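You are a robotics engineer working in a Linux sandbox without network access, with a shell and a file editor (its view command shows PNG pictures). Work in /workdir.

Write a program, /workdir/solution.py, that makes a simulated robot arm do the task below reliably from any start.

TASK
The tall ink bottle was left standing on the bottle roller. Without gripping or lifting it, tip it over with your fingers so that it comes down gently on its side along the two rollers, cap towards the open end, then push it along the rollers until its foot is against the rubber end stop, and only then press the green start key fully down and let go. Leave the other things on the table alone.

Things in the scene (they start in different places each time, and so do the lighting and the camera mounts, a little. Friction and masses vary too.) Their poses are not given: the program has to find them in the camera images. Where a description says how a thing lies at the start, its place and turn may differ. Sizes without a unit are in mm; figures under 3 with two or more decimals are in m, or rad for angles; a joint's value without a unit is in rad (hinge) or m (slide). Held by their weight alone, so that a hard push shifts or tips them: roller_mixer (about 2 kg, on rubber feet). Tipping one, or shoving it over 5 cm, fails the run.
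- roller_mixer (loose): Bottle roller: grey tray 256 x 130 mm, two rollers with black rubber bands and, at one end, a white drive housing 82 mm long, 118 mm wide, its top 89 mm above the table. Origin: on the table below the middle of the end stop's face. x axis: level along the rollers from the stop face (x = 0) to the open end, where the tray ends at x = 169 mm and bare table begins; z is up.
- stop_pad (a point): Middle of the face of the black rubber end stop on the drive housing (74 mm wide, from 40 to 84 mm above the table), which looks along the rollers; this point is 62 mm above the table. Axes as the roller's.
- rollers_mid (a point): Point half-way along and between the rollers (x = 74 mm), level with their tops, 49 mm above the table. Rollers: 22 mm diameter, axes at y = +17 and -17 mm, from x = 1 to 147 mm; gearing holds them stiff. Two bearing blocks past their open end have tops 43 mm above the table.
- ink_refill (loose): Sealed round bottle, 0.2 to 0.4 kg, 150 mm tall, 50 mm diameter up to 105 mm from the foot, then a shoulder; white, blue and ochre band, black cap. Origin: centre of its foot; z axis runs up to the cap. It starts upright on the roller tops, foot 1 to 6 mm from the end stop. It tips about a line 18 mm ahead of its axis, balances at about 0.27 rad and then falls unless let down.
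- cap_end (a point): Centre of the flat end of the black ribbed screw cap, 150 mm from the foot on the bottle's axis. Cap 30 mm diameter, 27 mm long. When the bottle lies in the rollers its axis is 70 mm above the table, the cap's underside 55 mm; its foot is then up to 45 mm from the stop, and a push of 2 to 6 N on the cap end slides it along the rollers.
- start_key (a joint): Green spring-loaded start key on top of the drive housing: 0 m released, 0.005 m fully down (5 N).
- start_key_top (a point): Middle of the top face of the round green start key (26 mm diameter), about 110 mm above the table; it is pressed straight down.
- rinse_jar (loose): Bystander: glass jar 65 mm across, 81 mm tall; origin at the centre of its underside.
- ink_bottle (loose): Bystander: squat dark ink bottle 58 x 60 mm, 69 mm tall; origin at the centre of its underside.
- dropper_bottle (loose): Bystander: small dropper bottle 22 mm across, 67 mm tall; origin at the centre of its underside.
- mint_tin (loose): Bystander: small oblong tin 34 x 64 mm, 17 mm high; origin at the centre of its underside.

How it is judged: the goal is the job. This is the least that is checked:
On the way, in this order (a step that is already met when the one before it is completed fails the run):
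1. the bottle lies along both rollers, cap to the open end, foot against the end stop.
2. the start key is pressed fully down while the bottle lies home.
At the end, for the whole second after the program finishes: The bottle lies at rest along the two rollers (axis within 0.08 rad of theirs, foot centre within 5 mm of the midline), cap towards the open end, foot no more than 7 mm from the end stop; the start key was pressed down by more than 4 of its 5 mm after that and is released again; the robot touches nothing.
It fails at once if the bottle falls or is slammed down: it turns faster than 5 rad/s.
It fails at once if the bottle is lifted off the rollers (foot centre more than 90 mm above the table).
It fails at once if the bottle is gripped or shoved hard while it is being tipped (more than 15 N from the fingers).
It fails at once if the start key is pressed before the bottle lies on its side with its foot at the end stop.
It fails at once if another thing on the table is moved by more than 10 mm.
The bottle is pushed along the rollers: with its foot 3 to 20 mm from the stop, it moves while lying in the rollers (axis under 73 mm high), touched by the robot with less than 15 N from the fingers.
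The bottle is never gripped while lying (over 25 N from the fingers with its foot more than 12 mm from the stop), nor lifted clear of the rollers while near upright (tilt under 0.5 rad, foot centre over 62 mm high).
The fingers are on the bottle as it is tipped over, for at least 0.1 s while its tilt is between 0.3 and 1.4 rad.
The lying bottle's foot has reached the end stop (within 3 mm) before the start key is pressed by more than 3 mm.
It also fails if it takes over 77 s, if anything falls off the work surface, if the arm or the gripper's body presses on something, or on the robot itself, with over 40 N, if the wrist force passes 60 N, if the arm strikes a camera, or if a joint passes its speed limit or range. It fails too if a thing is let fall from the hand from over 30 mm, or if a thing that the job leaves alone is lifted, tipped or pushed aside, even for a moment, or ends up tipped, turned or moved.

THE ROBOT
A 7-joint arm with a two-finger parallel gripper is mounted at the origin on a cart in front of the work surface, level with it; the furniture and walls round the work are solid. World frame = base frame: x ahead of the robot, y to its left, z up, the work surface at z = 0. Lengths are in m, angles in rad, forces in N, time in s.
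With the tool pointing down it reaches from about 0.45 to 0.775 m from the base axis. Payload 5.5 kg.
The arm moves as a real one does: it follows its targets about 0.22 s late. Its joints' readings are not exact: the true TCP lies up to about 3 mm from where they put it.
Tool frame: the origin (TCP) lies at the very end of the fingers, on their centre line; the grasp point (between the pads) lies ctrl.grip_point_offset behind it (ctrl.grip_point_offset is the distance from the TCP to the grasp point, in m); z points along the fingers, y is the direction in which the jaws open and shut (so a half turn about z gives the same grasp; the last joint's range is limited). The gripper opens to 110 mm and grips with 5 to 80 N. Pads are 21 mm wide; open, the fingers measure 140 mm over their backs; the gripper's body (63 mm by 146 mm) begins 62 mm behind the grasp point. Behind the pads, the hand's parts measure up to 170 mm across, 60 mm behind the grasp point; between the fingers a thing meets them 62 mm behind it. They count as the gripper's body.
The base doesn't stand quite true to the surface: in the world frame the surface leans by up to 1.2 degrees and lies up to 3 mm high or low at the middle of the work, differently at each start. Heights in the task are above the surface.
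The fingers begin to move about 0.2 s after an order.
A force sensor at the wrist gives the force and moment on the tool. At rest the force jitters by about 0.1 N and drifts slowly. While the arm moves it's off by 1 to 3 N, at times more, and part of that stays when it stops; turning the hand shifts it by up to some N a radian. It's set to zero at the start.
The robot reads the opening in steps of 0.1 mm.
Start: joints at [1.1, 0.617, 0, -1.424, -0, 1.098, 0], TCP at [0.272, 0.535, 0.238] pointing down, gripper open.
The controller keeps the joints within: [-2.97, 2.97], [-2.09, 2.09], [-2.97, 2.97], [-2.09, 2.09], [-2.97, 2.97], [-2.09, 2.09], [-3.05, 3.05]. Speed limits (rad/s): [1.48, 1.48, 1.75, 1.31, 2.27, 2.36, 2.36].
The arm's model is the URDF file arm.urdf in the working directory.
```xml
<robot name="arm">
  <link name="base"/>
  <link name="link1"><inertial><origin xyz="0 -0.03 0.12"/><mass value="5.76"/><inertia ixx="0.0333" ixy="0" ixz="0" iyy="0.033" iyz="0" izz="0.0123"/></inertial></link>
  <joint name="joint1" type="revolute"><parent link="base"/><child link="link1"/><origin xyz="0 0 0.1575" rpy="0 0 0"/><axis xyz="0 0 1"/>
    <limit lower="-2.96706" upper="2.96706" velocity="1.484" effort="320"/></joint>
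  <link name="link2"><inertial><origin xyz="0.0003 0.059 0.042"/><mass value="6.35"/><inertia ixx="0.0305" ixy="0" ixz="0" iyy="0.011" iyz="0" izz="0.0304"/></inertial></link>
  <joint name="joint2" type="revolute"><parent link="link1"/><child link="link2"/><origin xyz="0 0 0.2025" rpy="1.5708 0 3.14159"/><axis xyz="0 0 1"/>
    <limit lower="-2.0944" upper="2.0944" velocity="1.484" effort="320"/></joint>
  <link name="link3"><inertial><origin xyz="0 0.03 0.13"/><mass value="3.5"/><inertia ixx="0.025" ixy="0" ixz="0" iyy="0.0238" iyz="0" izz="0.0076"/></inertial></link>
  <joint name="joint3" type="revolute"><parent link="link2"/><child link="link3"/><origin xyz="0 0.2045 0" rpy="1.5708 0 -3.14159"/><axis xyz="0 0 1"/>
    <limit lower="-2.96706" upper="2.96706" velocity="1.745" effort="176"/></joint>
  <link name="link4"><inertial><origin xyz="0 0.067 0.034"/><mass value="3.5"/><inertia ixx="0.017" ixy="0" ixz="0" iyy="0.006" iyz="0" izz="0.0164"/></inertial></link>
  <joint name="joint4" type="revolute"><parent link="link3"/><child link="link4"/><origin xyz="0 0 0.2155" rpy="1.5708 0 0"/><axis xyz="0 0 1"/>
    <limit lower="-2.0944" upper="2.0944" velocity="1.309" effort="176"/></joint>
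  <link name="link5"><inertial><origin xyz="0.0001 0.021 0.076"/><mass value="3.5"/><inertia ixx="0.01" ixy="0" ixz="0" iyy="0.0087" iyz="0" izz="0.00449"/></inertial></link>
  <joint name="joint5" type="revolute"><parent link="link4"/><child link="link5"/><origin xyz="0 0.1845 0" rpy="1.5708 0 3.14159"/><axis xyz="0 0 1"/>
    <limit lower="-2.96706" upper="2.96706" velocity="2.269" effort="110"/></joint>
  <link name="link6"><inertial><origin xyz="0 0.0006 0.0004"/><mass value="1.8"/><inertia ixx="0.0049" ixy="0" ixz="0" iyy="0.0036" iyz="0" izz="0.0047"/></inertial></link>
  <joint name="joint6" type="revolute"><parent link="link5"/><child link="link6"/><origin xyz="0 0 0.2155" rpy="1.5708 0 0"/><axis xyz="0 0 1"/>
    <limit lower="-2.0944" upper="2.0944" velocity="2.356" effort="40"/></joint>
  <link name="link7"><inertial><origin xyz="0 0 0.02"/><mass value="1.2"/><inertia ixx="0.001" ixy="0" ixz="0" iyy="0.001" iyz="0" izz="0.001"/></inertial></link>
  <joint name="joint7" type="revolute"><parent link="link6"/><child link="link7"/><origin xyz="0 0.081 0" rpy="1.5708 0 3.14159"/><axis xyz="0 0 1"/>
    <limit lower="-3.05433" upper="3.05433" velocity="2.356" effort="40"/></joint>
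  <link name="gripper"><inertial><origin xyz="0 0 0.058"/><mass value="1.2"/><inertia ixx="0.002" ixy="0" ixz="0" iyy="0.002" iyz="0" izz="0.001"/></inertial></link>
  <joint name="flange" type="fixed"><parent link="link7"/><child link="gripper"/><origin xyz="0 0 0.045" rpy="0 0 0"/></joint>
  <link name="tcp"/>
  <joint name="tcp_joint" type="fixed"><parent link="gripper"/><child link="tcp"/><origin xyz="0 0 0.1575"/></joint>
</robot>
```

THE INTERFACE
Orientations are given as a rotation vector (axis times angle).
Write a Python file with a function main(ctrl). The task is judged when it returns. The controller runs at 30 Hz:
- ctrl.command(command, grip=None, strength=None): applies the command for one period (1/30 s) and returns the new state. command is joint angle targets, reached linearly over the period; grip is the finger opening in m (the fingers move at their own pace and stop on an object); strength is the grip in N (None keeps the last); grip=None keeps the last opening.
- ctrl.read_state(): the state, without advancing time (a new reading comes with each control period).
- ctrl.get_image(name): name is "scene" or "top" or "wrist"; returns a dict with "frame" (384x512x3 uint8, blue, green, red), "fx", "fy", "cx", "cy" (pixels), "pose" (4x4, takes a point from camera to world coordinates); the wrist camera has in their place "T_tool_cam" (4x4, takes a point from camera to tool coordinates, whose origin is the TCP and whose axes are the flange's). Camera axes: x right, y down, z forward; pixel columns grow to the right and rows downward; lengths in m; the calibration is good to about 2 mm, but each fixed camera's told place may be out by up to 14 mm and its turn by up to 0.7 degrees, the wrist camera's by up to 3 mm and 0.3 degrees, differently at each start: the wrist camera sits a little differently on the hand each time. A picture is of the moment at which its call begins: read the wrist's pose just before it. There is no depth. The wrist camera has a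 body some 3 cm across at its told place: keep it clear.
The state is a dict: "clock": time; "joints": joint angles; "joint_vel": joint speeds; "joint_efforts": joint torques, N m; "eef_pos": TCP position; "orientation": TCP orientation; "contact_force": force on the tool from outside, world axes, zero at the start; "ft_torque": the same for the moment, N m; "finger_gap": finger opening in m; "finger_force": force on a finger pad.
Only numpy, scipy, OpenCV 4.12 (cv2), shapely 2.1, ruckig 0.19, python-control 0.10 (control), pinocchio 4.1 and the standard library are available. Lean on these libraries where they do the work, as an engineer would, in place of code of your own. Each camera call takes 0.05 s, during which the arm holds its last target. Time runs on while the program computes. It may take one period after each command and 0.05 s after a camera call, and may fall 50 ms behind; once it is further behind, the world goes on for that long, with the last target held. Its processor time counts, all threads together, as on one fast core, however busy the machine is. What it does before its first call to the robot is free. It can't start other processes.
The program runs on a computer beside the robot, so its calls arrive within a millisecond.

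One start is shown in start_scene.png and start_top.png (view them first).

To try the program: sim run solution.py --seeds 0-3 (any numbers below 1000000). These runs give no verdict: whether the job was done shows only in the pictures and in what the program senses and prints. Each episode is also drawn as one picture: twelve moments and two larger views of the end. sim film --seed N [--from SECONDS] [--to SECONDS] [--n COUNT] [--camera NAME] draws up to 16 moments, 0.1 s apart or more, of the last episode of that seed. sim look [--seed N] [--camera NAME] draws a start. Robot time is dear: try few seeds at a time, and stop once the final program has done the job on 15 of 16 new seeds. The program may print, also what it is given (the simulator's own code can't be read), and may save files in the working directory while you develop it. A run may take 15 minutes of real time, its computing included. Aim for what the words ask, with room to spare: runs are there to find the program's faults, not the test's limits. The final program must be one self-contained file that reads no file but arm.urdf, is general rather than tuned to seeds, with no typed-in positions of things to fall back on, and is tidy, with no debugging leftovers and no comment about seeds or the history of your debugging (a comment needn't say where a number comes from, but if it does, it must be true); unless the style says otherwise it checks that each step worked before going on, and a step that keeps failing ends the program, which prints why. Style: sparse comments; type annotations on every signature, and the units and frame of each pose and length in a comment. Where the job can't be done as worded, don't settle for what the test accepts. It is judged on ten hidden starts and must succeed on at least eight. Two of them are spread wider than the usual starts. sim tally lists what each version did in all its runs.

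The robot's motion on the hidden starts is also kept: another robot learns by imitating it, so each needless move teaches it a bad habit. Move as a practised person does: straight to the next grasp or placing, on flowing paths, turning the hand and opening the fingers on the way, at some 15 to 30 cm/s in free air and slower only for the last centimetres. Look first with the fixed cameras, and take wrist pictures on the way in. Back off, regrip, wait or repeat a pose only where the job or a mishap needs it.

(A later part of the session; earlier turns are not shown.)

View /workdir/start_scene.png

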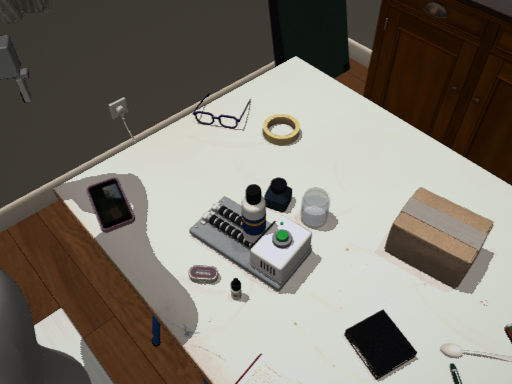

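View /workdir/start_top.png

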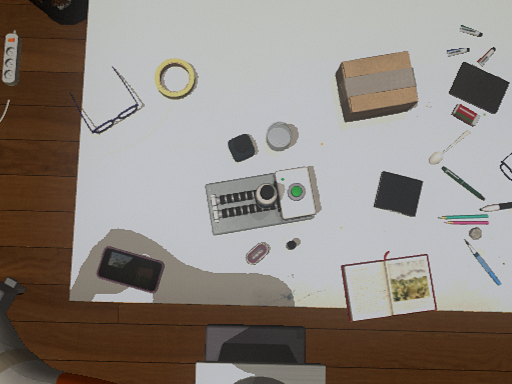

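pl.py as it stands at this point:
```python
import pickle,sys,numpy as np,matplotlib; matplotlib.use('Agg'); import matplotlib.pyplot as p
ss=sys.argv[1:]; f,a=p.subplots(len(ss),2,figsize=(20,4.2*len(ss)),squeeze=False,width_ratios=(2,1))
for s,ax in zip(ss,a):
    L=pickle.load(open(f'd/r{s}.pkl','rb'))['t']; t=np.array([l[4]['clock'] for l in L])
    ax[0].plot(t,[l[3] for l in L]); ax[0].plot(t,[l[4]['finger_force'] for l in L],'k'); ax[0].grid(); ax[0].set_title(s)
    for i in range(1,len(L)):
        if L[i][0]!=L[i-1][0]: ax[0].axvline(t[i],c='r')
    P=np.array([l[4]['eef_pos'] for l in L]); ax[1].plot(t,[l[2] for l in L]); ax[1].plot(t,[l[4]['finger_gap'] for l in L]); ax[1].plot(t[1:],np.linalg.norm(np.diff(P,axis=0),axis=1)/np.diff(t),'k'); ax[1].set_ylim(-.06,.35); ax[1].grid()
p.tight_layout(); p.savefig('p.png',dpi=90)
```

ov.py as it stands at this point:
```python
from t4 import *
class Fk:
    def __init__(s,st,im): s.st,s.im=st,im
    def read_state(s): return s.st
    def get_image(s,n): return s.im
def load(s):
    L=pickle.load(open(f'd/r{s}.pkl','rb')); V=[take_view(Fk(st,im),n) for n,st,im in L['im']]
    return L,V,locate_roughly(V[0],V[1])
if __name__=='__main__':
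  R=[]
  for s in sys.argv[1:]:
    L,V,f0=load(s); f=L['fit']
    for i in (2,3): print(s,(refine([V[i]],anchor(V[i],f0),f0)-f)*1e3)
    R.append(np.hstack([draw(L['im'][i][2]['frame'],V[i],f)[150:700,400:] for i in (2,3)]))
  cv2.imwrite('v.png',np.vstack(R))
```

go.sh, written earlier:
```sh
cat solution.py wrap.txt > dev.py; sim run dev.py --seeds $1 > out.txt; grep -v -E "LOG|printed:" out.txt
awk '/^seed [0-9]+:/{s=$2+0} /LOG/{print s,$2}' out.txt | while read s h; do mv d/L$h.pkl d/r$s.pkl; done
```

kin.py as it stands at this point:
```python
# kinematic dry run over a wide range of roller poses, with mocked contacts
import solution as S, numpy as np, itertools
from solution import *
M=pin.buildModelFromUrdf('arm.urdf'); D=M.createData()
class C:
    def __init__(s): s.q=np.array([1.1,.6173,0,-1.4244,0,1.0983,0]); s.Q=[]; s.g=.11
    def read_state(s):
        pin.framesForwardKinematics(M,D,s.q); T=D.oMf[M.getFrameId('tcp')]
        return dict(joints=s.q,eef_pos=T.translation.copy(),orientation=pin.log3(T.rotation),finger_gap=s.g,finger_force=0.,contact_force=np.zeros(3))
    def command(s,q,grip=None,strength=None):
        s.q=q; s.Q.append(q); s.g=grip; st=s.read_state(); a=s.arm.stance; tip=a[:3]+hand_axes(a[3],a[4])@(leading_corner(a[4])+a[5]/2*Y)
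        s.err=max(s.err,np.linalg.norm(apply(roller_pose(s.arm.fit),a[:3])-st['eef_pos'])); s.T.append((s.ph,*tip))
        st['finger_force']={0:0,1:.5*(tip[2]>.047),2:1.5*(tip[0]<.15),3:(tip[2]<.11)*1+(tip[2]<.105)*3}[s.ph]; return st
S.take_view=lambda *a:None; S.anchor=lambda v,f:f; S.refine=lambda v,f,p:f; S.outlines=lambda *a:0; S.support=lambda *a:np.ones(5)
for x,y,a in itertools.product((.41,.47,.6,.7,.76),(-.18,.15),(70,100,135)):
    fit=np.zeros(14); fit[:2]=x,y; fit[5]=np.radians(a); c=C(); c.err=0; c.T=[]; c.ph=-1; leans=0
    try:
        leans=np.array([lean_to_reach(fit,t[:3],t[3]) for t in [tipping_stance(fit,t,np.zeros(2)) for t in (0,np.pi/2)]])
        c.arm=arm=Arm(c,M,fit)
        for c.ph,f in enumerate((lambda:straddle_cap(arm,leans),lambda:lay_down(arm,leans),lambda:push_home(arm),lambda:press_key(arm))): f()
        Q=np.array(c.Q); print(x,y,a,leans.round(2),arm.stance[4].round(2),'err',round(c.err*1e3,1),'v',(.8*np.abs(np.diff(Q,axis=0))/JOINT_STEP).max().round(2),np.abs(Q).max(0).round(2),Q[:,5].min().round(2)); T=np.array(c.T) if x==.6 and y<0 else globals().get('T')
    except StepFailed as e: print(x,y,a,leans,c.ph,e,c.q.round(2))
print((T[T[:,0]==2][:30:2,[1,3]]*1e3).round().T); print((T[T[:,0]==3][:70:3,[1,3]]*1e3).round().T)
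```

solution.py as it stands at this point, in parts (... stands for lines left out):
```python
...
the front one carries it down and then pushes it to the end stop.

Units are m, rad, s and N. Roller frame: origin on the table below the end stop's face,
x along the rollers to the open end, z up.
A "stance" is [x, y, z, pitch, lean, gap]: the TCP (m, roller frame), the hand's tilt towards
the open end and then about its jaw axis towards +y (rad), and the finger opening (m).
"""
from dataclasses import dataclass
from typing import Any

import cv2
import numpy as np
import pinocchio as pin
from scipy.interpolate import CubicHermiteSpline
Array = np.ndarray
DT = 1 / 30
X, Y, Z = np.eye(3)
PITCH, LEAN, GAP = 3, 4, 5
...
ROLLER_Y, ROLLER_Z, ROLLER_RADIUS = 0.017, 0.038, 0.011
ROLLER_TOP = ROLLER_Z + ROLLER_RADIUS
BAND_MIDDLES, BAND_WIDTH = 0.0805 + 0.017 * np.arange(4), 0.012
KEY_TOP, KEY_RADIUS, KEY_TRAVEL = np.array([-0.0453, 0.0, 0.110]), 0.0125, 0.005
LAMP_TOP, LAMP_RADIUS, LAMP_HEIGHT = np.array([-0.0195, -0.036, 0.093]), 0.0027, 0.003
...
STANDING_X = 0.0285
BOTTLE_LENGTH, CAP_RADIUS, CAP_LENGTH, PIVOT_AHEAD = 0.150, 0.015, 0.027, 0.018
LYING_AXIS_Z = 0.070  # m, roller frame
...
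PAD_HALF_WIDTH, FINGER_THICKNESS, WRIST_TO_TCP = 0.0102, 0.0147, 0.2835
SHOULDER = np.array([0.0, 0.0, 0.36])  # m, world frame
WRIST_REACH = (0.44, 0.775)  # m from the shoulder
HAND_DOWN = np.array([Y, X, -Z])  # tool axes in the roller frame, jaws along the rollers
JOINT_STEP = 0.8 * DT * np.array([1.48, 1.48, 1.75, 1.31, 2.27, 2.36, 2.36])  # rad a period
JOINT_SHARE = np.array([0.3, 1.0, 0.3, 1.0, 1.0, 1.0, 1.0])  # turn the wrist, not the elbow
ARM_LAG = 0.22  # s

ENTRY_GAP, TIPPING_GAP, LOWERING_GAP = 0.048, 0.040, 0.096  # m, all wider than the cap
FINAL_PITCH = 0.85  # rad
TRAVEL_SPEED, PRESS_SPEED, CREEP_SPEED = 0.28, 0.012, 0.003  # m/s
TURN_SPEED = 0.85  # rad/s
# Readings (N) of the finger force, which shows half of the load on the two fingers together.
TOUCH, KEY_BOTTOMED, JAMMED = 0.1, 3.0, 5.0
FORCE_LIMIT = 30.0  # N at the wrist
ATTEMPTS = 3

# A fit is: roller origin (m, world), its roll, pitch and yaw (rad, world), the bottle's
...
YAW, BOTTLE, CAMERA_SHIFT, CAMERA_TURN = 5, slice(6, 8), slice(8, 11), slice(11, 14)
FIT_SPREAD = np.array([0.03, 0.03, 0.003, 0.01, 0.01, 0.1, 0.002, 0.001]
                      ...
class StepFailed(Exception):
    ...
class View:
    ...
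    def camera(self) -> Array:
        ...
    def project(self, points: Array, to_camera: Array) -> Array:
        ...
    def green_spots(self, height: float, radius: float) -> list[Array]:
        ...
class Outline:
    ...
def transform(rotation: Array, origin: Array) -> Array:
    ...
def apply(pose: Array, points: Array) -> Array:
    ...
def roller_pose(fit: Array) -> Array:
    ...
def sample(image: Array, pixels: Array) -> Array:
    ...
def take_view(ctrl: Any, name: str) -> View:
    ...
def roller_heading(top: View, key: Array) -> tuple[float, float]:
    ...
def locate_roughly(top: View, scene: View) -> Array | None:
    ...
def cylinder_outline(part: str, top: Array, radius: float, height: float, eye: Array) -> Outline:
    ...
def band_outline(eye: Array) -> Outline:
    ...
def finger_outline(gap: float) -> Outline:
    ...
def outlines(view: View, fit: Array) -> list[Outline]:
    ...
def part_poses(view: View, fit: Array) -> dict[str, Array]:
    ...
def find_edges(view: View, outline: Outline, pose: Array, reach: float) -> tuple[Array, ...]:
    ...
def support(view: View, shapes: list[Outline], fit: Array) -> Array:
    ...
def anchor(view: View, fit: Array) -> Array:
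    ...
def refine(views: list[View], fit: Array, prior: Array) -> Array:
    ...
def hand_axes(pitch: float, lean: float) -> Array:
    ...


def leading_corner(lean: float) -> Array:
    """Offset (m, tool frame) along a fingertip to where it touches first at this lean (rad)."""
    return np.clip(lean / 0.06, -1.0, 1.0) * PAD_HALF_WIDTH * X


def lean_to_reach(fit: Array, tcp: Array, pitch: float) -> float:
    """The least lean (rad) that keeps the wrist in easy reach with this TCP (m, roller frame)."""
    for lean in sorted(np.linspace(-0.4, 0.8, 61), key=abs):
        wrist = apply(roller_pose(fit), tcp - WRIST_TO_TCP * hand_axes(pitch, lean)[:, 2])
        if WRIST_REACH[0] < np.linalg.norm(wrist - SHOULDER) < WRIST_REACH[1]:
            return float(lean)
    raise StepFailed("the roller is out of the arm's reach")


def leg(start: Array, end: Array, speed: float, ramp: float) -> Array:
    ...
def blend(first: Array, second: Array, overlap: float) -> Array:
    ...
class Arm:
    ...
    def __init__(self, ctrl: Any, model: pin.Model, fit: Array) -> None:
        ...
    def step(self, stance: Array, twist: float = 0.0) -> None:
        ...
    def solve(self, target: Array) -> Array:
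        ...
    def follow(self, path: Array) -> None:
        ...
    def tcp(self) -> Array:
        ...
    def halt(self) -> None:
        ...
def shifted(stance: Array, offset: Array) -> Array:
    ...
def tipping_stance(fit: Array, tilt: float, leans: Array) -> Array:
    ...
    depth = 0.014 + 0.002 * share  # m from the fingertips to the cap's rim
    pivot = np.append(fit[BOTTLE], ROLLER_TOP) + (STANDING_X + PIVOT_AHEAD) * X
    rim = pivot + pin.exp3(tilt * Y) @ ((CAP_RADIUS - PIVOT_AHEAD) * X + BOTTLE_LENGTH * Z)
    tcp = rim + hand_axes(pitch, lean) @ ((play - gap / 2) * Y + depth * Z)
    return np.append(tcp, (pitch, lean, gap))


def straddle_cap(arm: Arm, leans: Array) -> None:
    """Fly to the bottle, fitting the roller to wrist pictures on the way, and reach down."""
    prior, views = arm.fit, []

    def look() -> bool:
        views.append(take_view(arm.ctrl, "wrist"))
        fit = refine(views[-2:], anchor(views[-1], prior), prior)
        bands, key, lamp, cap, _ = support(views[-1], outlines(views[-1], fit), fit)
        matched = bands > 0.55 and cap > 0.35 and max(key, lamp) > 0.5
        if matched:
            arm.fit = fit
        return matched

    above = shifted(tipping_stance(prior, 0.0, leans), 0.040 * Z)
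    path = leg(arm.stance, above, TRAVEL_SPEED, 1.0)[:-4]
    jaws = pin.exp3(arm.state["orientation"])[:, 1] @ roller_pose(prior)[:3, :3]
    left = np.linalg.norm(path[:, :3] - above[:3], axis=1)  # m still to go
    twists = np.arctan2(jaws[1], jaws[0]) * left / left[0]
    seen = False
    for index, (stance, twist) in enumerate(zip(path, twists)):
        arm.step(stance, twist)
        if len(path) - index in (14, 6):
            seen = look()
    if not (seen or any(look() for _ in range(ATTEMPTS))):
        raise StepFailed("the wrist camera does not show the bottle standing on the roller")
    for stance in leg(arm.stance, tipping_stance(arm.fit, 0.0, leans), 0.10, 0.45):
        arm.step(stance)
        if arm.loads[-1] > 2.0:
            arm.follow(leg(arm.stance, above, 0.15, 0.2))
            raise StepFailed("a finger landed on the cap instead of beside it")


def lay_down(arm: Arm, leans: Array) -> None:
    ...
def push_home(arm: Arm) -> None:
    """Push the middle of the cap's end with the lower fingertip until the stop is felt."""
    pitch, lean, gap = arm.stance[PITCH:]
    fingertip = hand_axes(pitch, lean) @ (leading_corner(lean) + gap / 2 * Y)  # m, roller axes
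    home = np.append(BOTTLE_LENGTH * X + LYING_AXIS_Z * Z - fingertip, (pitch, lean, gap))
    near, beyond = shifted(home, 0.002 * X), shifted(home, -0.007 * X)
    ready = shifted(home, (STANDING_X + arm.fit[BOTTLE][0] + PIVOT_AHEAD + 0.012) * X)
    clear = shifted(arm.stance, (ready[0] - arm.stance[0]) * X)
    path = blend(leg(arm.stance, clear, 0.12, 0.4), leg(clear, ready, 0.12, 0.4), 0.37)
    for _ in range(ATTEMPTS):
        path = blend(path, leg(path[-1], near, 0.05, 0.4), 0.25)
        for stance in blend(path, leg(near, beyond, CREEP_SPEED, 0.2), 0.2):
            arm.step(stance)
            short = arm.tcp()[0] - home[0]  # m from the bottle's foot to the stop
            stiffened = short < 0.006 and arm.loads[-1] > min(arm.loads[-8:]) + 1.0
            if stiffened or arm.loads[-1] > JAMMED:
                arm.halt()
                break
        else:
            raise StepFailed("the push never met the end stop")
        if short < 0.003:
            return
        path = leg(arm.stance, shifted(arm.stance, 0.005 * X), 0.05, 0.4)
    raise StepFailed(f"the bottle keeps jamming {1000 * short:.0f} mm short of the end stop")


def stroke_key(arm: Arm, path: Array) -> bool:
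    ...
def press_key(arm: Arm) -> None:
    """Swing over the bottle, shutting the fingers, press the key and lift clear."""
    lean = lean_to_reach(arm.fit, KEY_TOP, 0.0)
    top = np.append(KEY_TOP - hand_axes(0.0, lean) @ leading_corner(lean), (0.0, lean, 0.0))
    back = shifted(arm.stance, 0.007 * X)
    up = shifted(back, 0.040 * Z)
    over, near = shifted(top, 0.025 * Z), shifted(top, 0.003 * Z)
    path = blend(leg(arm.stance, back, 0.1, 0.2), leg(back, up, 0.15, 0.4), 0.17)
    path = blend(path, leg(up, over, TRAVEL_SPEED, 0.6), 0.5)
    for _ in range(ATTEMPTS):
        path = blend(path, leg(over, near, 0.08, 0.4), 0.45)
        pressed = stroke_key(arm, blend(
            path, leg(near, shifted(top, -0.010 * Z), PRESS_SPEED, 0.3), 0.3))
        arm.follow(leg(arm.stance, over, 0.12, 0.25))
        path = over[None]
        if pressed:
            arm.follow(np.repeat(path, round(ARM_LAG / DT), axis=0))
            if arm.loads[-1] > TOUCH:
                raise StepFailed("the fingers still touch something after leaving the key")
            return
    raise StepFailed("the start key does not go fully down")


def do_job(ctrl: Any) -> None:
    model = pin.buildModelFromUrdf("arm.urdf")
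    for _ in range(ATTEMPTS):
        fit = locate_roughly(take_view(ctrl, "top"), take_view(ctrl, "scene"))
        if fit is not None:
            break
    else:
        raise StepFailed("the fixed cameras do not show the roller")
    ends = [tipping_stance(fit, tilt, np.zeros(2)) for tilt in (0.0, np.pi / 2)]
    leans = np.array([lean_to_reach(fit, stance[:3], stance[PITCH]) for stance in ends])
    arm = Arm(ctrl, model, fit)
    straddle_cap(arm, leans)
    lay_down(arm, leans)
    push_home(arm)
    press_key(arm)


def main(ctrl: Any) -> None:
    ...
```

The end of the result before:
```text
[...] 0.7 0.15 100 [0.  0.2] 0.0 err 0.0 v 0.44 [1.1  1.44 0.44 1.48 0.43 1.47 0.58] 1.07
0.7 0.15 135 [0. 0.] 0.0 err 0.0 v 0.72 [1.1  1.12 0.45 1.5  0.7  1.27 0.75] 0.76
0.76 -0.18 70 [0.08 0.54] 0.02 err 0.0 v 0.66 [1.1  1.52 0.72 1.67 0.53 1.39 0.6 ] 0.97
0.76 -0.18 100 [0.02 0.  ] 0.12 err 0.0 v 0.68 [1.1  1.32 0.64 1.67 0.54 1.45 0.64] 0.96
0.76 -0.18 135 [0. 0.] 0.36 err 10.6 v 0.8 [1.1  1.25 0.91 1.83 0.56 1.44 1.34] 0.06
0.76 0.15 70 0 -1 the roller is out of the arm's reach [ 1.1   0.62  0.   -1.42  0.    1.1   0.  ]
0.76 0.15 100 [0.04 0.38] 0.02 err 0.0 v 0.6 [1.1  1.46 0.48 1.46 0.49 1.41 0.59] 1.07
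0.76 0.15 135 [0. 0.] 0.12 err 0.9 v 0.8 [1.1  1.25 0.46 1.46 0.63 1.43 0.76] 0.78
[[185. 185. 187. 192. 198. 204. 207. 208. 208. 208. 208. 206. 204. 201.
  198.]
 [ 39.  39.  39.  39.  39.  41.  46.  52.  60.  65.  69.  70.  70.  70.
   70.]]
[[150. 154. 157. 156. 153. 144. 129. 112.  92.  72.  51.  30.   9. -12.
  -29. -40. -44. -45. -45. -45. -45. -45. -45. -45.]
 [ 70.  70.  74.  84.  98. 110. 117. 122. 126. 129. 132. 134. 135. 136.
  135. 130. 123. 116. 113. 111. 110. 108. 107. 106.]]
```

```bash
cd /workdir; python3 - <<'E'
s=open('solution.py').read()
def rep(a,b):
    global s
    assert a in s,a
    s=s.replace(a,b)
i=s.index("def lean_to_reach"); j=s.index("def leg(")
s=s[:i]+'''def least_to_reach(fit: Array, options: Array, stances: Callable[[float], Array]) -> float:
    """The option nearest zero whose stances keep the wrist in easy reach, or nearly so."""
    roller, misses = roller_pose(fit), []
    for option in sorted(options, key=abs):
        wrists = np.array([stance[:3] - WRIST_TO_TCP * hand_axes(*stance[PITCH:GAP])[:, 2]
                           for stance in np.atleast_2d(stances(option))])
        spans = np.linalg.norm(apply(roller, wrists) - SHOULDER, axis=1)
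        miss = np.abs(spans - np.clip(spans, *WRIST_REACH)).max()  # m
        if miss == 0:
            return option
        misses.append((miss, option))
    miss, option = min(misses)
    if miss > 0.02:
        raise StepFailed("the roller is out of the arm's reach")
    return option


'''+s[j:]
rep("from dataclasses","from collections.abc import Callable\nfrom dataclasses")
rep("FINAL_PITCH = 0.85  # rad\n","FINAL_PITCH = 0.85  # rad\nLEANS = 0.02 * np.arange(-25, 36)  # rad\n")
rep("""    lean = lean_to_reach(arm.fit, KEY_TOP, 0.0)
""","""    lean = least_to_reach(arm.fit, LEANS, lambda option: np.append(KEY_TOP, (0.0, option, 0.0)))
""")
rep("""    ends = [tipping_stance(fit, tilt, np.zeros(2)) for tilt in (0.0, np.pi / 2)]
    leans = np.array([lean_to_reach(fit, stance[:3], stance[PITCH]) for stance in ends])
""","    leans = choose_leans(fit)\n")
rep("def straddle_cap",'''def choose_leans(fit: Array) -> Array:
    """The hand's lean (rad) at the upright bottle and at the lying one."""
    first = least_to_reach(fit, LEANS, lambda lean: tipping_stance(fit, 0.0, np.full(2, lean)))

    def arc_and_push(last: float) -> Array:
        arc = [tipping_stance(fit, tilt, np.array([first, last])) for tilt in (0.8, 1.2, 1.6)]
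        return np.array(arc + [shifted(arc[-1], 0.035 * (Z - X))])

    return np.array([first, least_to_reach(fit, LEANS, arc_and_push)])


def straddle_cap''')
rep("""    path = leg(arm.stance, above, TRAVEL_SPEED, 1.0)[:-4]
""","""    line = leg(arm.stance, above, TRAVEL_SPEED, 1.0)[:-4]
    left = np.linalg.norm(line[:, :3] - above[:3], axis=1)
    left /= left[0]
    # The line bows outwards only if it would pass too near the robot's base.
    bow = np.outer(np.sin(np.pi * left), shifted(np.zeros(6), -Y))
    path = line + bow * least_to_reach(prior, 0.01 * np.arange(8),
                                       lambda depth: (line + depth * bow)[::6])
""")
rep("""    left = np.linalg.norm(path[:, :3] - above[:3], axis=1)  # m still to go
    twists = np.arctan2(jaws[1], jaws[0]) * left / left[0]
""","""    twists = np.arctan2(jaws[1], jaws[0]) * left
""")
rep("TURN_SPEED = 0.85","TURN_SPEED = 0.8")
open('solution.py','w').write(s)
k=open('kin.py').read()
import re
k=re.sub(r"leans=np.array\(\[lean_to.*","leans=choose_leans(fit)",k).replace("(.41,.47,.6,.7,.76),(-.18,.15),(70,100,135)","(.42,.47,.6,.7,.75),(-.16,.14),(75,100,128)")
open('kin.py','w').write(k)
E
python3 kin.py | head -30; sh go.sh 0-2; python3 pl.py 0 1 2
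```

View /workdir/p.png

```text
0.42 -0.16 75 [0. 0.] 0.0 err 0.0 v 0.73 [1.1  1.05 0.64 2.   0.53 1.15 0.77] 0.68
0.42 -0.16 100 [ 0.   -0.38] 0.0 err 0.0 v 0.76 [1.1  1.   0.61 2.04 0.49 1.15 1.03] 0.67
0.42 -0.16 128 0 -1 the roller is out of the arm's reach [ 1.1   0.62  0.   -1.42  0.    1.1   0.  ]
0.42 0.14 75 [0. 0.] -0.08 err 0.0 v 0.76 [1.1  1.28 0.38 2.03 0.36 1.73 1.  ] 0.69
0.42 0.14 100 [0. 0.] -0.02 err 0.0 v 0.67 [1.12 1.07 0.34 2.01 0.42 1.4  0.97] 0.64
0.42 0.14 128 [ 0.   -0.08] 0.0 err 1.7 v 0.8 [1.28 0.9  0.3  2.05 0.7  1.13 1.02] 0.62
0.47 -0.16 75 [0. 0.] 0.0 err 0.0 v 0.64 [1.1  1.12 0.63 2.   0.54 1.21 0.69] 0.75
0.47 -0.16 100 [ 0.   -0.02] 0.0 err 0.2 v 0.8 [1.1  0.96 0.64 2.02 0.56 1.1  0.95] 0.56
0.47 -0.16 128 0 -1 the roller is out of the arm's reach [ 1.1   0.62  0.   -1.42  0.    1.1   0.  ]
0.47 0.14 75 [0. 0.] 0.0 err 0.5 v 0.8 [1.1  1.38 0.38 1.92 0.34 1.83 0.93] 0.66
0.47 0.14 100 [0. 0.] 0.0 err 0.0 v 0.62 [1.1  1.13 0.34 1.87 0.42 1.42 0.88] 0.69
0.47 0.14 128 [0. 0.] 0.0 err 0.0 v 0.8 [1.26 0.91 0.31 1.96 0.78 1.1  1.  ] 0.63
0.6 -0.16 75 [0. 0.] 0.0 err 0.0 v 0.46 [1.1  1.33 0.62 1.81 0.53 1.45 0.55] 0.95
0.6 -0.16 100 [0. 0.] 0.0 err 0.0 v 0.58 [1.1  1.1  0.64 1.82 0.49 1.13 0.8 ] 0.73
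0.6 -0.16 128 [ 0.   -0.14] 0.0 err 2.2 v 0.8 [1.1  1.07 0.83 2.06 0.62 1.11 1.22] 0.33
0.6 0.14 75 [0.   0.46] 0.0 err 0.0 v 0.55 [1.1  1.48 0.45 1.56 0.44 1.58 0.88] 0.87
0.6 0.14 100 [0. 0.] 0.0 err 0.0 v 0.49 [1.1  1.32 0.38 1.57 0.37 1.54 0.66] 0.9
0.6 0.14 128 [0. 0.] 0.0 err 0.0 v 0.62 [1.13 1.02 0.38 1.64 0.71 1.1  0.74] 0.75
0.7 -0.16 75 [0.   0.22] 0.0 err 0.0 v 0.53 [1.1  1.46 0.65 1.69 0.52 1.42 0.52] 0.99
0.7 -0.16 100 [0. 0.] 0.0 err 0.0 v 0.5 [1.1  1.23 0.63 1.71 0.49 1.31 0.67] 0.91
0.7 -0.16 128 [0. 0.] 0.0 err 5.3 v 0.8 [1.1  1.17 0.87 1.87 0.43 1.28 1.09] 0.21
0.7 0.14 75 0 -1 the roller is out of the arm's reach [ 1.1   0.62  0.   -1.42  0.    1.1   0.  ]
0.7 0.14 100 [0.   0.18] 0.0 err 0.0 v 0.43 [1.1  1.43 0.44 1.49 0.42 1.47 0.58] 1.07
0.7 0.14 128 [0. 0.] 0.0 err 0.0 v 0.56 [1.1  1.13 0.43 1.5  0.61 1.27 0.65] 0.86
0.75 -0.16 75 [0.02 0.42] 0.0 err 0.0 v 0.67 [1.1  1.48 0.68 1.65 0.51 1.45 0.56] 1.0
0.75 -0.16 100 [0. 0.] 0.06 err 0.0 v 0.64 [1.1  1.31 0.62 1.66 0.51 1.44 0.6 ] 0.99
0.75 -0.16 128 [0. 0.] 0.18 err 5.8 v 0.8 [1.1  1.24 0.81 1.72 0.52 1.4  1.12] 0.29
0.75 0.14 75 0 -1 the roller is out of the arm's reach [ 1.1   0.62  0.   -1.42  0.    1.1   0.  ]
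0.75 0.14 100 [0.   0.34] 0.0 err 0.0 v 0.59 [1.1  1.44 0.48 1.46 0.48 1.45 0.58] 1.08
0.75 0.14 128 [0. 0.] 0.06 err 0.0 v 0.71 [1.1  1.24 0.44 1.47 0.57 1.4  0.64] 0.9
seed 0: ran (16.1 s)
  peaks (forces smoothed over 0.04 s; joint_speed as a share of its limit): {'wrist_N': 10.1, 'joint_speed': 0.43}
    Done: the bottle lies against the end stop and the start key was pressed.
seed 1: ran (15.9 s)
  peaks (forces smoothed over 0.04 s; joint_speed as a share of its limit): {'wrist_N': 10.68, 'joint_speed': 0.71}
    Done: the bottle lies against the end stop and the start key was pressed.
seed 2: ran (15.8 s)
  peaks (forces smoothed over 0.04 s; joint_speed as a share of its limit): {'wrist_N': 10.44, 'joint_speed': 0.54}
    Done: the bottle lies against the end stop and the start key was pressed.
seed 0 drawn, picture: /workdir/pics/film_38_0.png
seed 1 drawn, picture: /workdir/pics/film_38_1.png
seed 2 drawn, picture: /workdir/pics/film_38_2.png
3 run
```

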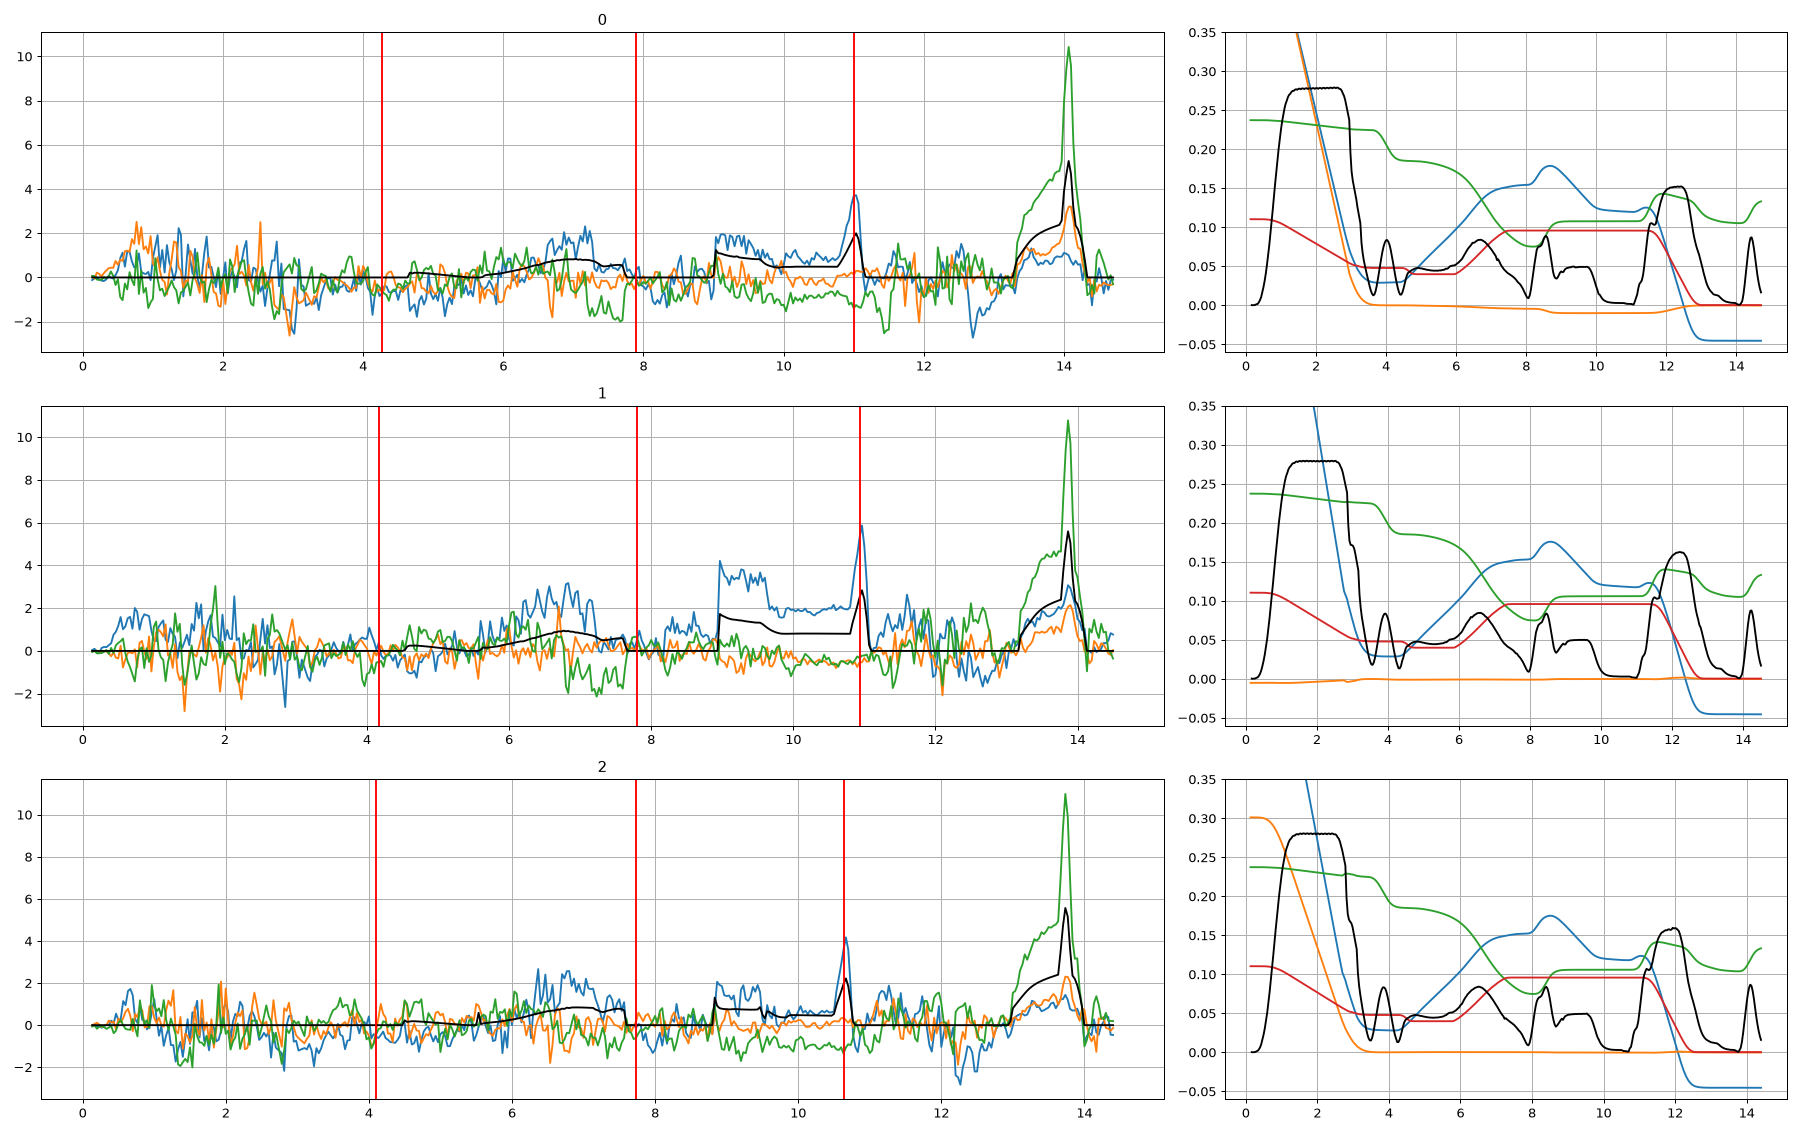

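```bash
cd /workdir; python3 - <<'E'
s=open('solution.py').read()
def rep(a,b):
    global s
    assert a in s,a
    s=s.replace(a,b)
i=s.index("    line = leg(arm.stance, above"); j=s.index("        arm.step(stance)\n        if arm.loads[-1] > 2.0")
s=s[:i]+'''    line, tail = np.split(leg(arm.stance, above, TRAVEL_SPEED, 1.0), [-9])
    left = np.linalg.norm(line[:, :3] - line[-1, :3], axis=1)
    left /= left[0]
    # The line bows outwards only if it would pass too near the robot's base.
    bow = np.outer(np.sin(np.pi * left), shifted(np.zeros(6), -Y))
    path = line + bow * least_to_reach(prior, 0.01 * np.arange(8),
                                       lambda depth: (line + depth * bow)[::6])
    jaws = pin.exp3(arm.state["orientation"])[:, 1] @ roller_pose(prior)[:3, :3]
    twists = np.arctan2(jaws[1], jaws[0]) * left
    seen = False
    for index, (stance, twist) in enumerate(zip(path, twists)):
        arm.step(stance, twist)
        if len(path) - index in (9, 1):
            seen = look()
    if not (seen or any(look() for _ in range(ATTEMPTS))):
        raise StepFailed("the wrist camera does not show the bottle standing on the roller")
    for stance in blend(tail, leg(above, tipping_stance(arm.fit, 0.0, leans), 0.10, 0.45), 0.3):
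'''+s[j:]
rep("leg(path[-1], near, 0.05, 0.4), 0.25)","leg(path[-1], near, 0.05, 0.5), 0.15)")
open('solution.py','w').write(s)
E
cat > st.py <<'E'
from ov import *
R=[]
for s in sys.argv[1:]:
    L,V,f0=load(s); f=L['fit']; T=L['t']; ph=lambda n:[x for x in T if x[0]==n]; ff=lambda l:np.array([x[4]['finger_force'] for x in l])
    print(s,(f[:3]*1e3).round(),np.degrees(f[3:6]).round(1),'bottle',f[6:8]*1e3,'views',len(V)-2,support(V[-1],outlines(V[-1],f),f),'t',round(T[-1][4]['clock'],1))
    try:
        a=ff(ph('lay_down')); on=np.nonzero(a>.003)[0]
        l=ph('push_home'); b=ff(l); st=l[0][1]; o=hand_axes(st[3],st[4])@(leading_corner(st[4])+st[5]/2*Y); P=(np.array([x[2]+o for x in l])-[.15,0,.07])*1e3; i=np.argmax(b>.05)
        k=[x for x in ph('press_key')][12:]; c=ff(k); kz=np.array([x[2][2] for x in k])[c>.05]*1e3
        print(f'    entry {ff(ph("straddle_cap")).max():.2f} tip: on {on[0]/30:.2f} off {on[-1]/30:.2f} free {(on[-1]-on[0]+1-len(on))/30:.2f} max {2*a.max():.1f}N | lean {st[4]:.2f} push from {P[i,0]:.1f} to {P[-1,0]:.1f} rise {P[-1,2]-P[i,2]:.1f} slide {2*np.median(b[i:]):.1f} max {2*max(b.max(),ff(ph("press_key")[:12]).max()):.1f}N | key {kz[0]:.1f}..{kz.min():.1f} {2*c.max():.1f}N')
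    except Exception as e: print('   ',e)
    a,b=L['im'][1][2]['frame'],L['extra'][1][2]['frame']; u,v=V[1].project(apply(roller_pose(f),np.array([.03,0,.06])),np.linalg.inv(V[1].camera())).astype(int)
    R.append(np.hstack([cv2.resize(x[v-75:v+75,u-85:u+85],None,fx=1.4,fy=1.4) for x in (a,b)]+[L['extra'][0][2]['frame'][50:260,:380]]))
if len(R)%2: R.append(R[0]*0)
cv2.imwrite('v.png',np.vstack([np.hstack(R[i:i+2]) for i in range(0,len(R),2)]))
E
for s in 11 19 20 9; do sh go.sh $s | head -3; done; python3 st.py 11 19 20 9
```

View /workdir/v.png

```text
seed 11: ran (15.1 s)
  peaks (forces smoothed over 0.04 s; joint_speed as a share of its limit): {'wrist_N': 13.46, 'joint_speed': 0.59}
    Done: the bottle lies against the end stop and the start key was pressed.
seed 19: ran (14.57 s)
  peaks (forces smoothed over 0.04 s; joint_speed as a share of its limit): {'wrist_N': 12.11, 'joint_speed': 0.6}
    Done: the bottle lies against the end stop and the start key was pressed.
seed 20: ran (16.3 s)
  peaks (forces smoothed over 0.04 s; joint_speed as a share of its limit): {'wrist_N': 10.21, 'joint_speed': 0.65}
    Done: the bottle lies against the end stop and the start key was pressed.
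seed 9: ran (15.9 s)
  peaks (forces smoothed over 0.04 s; joint_speed as a share of its limit): {'wrist_N': 10.55, 'joint_speed': 0.57}
    Done: the bottle lies against the end stop and the start key was pressed.
11 [474.  -1.  -5.] [-0.1  0.5 83.8] bottle [-1.79  0.33] views 2 [1.   0.77 1.   0.7  0.38] t 13.7
    entry 0.00 tip: on 0.43 off 3.53 free 0.17 max 1.6N | lean 0.00 push from 46.6 to 0.5 rise 0.1 slide 2.2 max 5.9N | key 110.7..105.8 14.5N
19 [553.  93.  -2.] [-0.1 -0.4 84.5] bottle [-1.05  0.59] views 2 [0.98 0.97 1.   0.65 1.  ] t 13.2
    entry 0.00 tip: on 0.43 off 3.53 free 0.20 max 2.0N | lean 0.00 push from 48.7 to 2.1 rise 0.1 slide 2.2 max 6.3N | key 110.7..105.6 13.0N
20 [ 540. -126.    1.] [  0.3   0.3 102.2] bottle [ 1.43 -0.6 ] views 2 [1.  0.9 1.  1.  1. ] t 14.9
    entry 0.00 tip: on 0.40 off 3.53 free 0.20 max 1.5N | lean 0.00 push from 46.8 to -0.7 rise 0.1 slide 4.8 max 8.5N | key 111.2..106.0 10.8N
9 [649. -90.  -2.] [  0.5  -0.  112.1] bottle [ 2.44 -0.52] views 2 [1.   1.   1.   0.86 0.92] t 14.5
    entry 0.00 tip: on 0.40 off 3.50 free 0.17 max 2.8N | lean 0.00 push from 49.1 to 0.4 rise 0.0 slide 4.4 max 8.8N | key 110.7..105.6 10.8N
```

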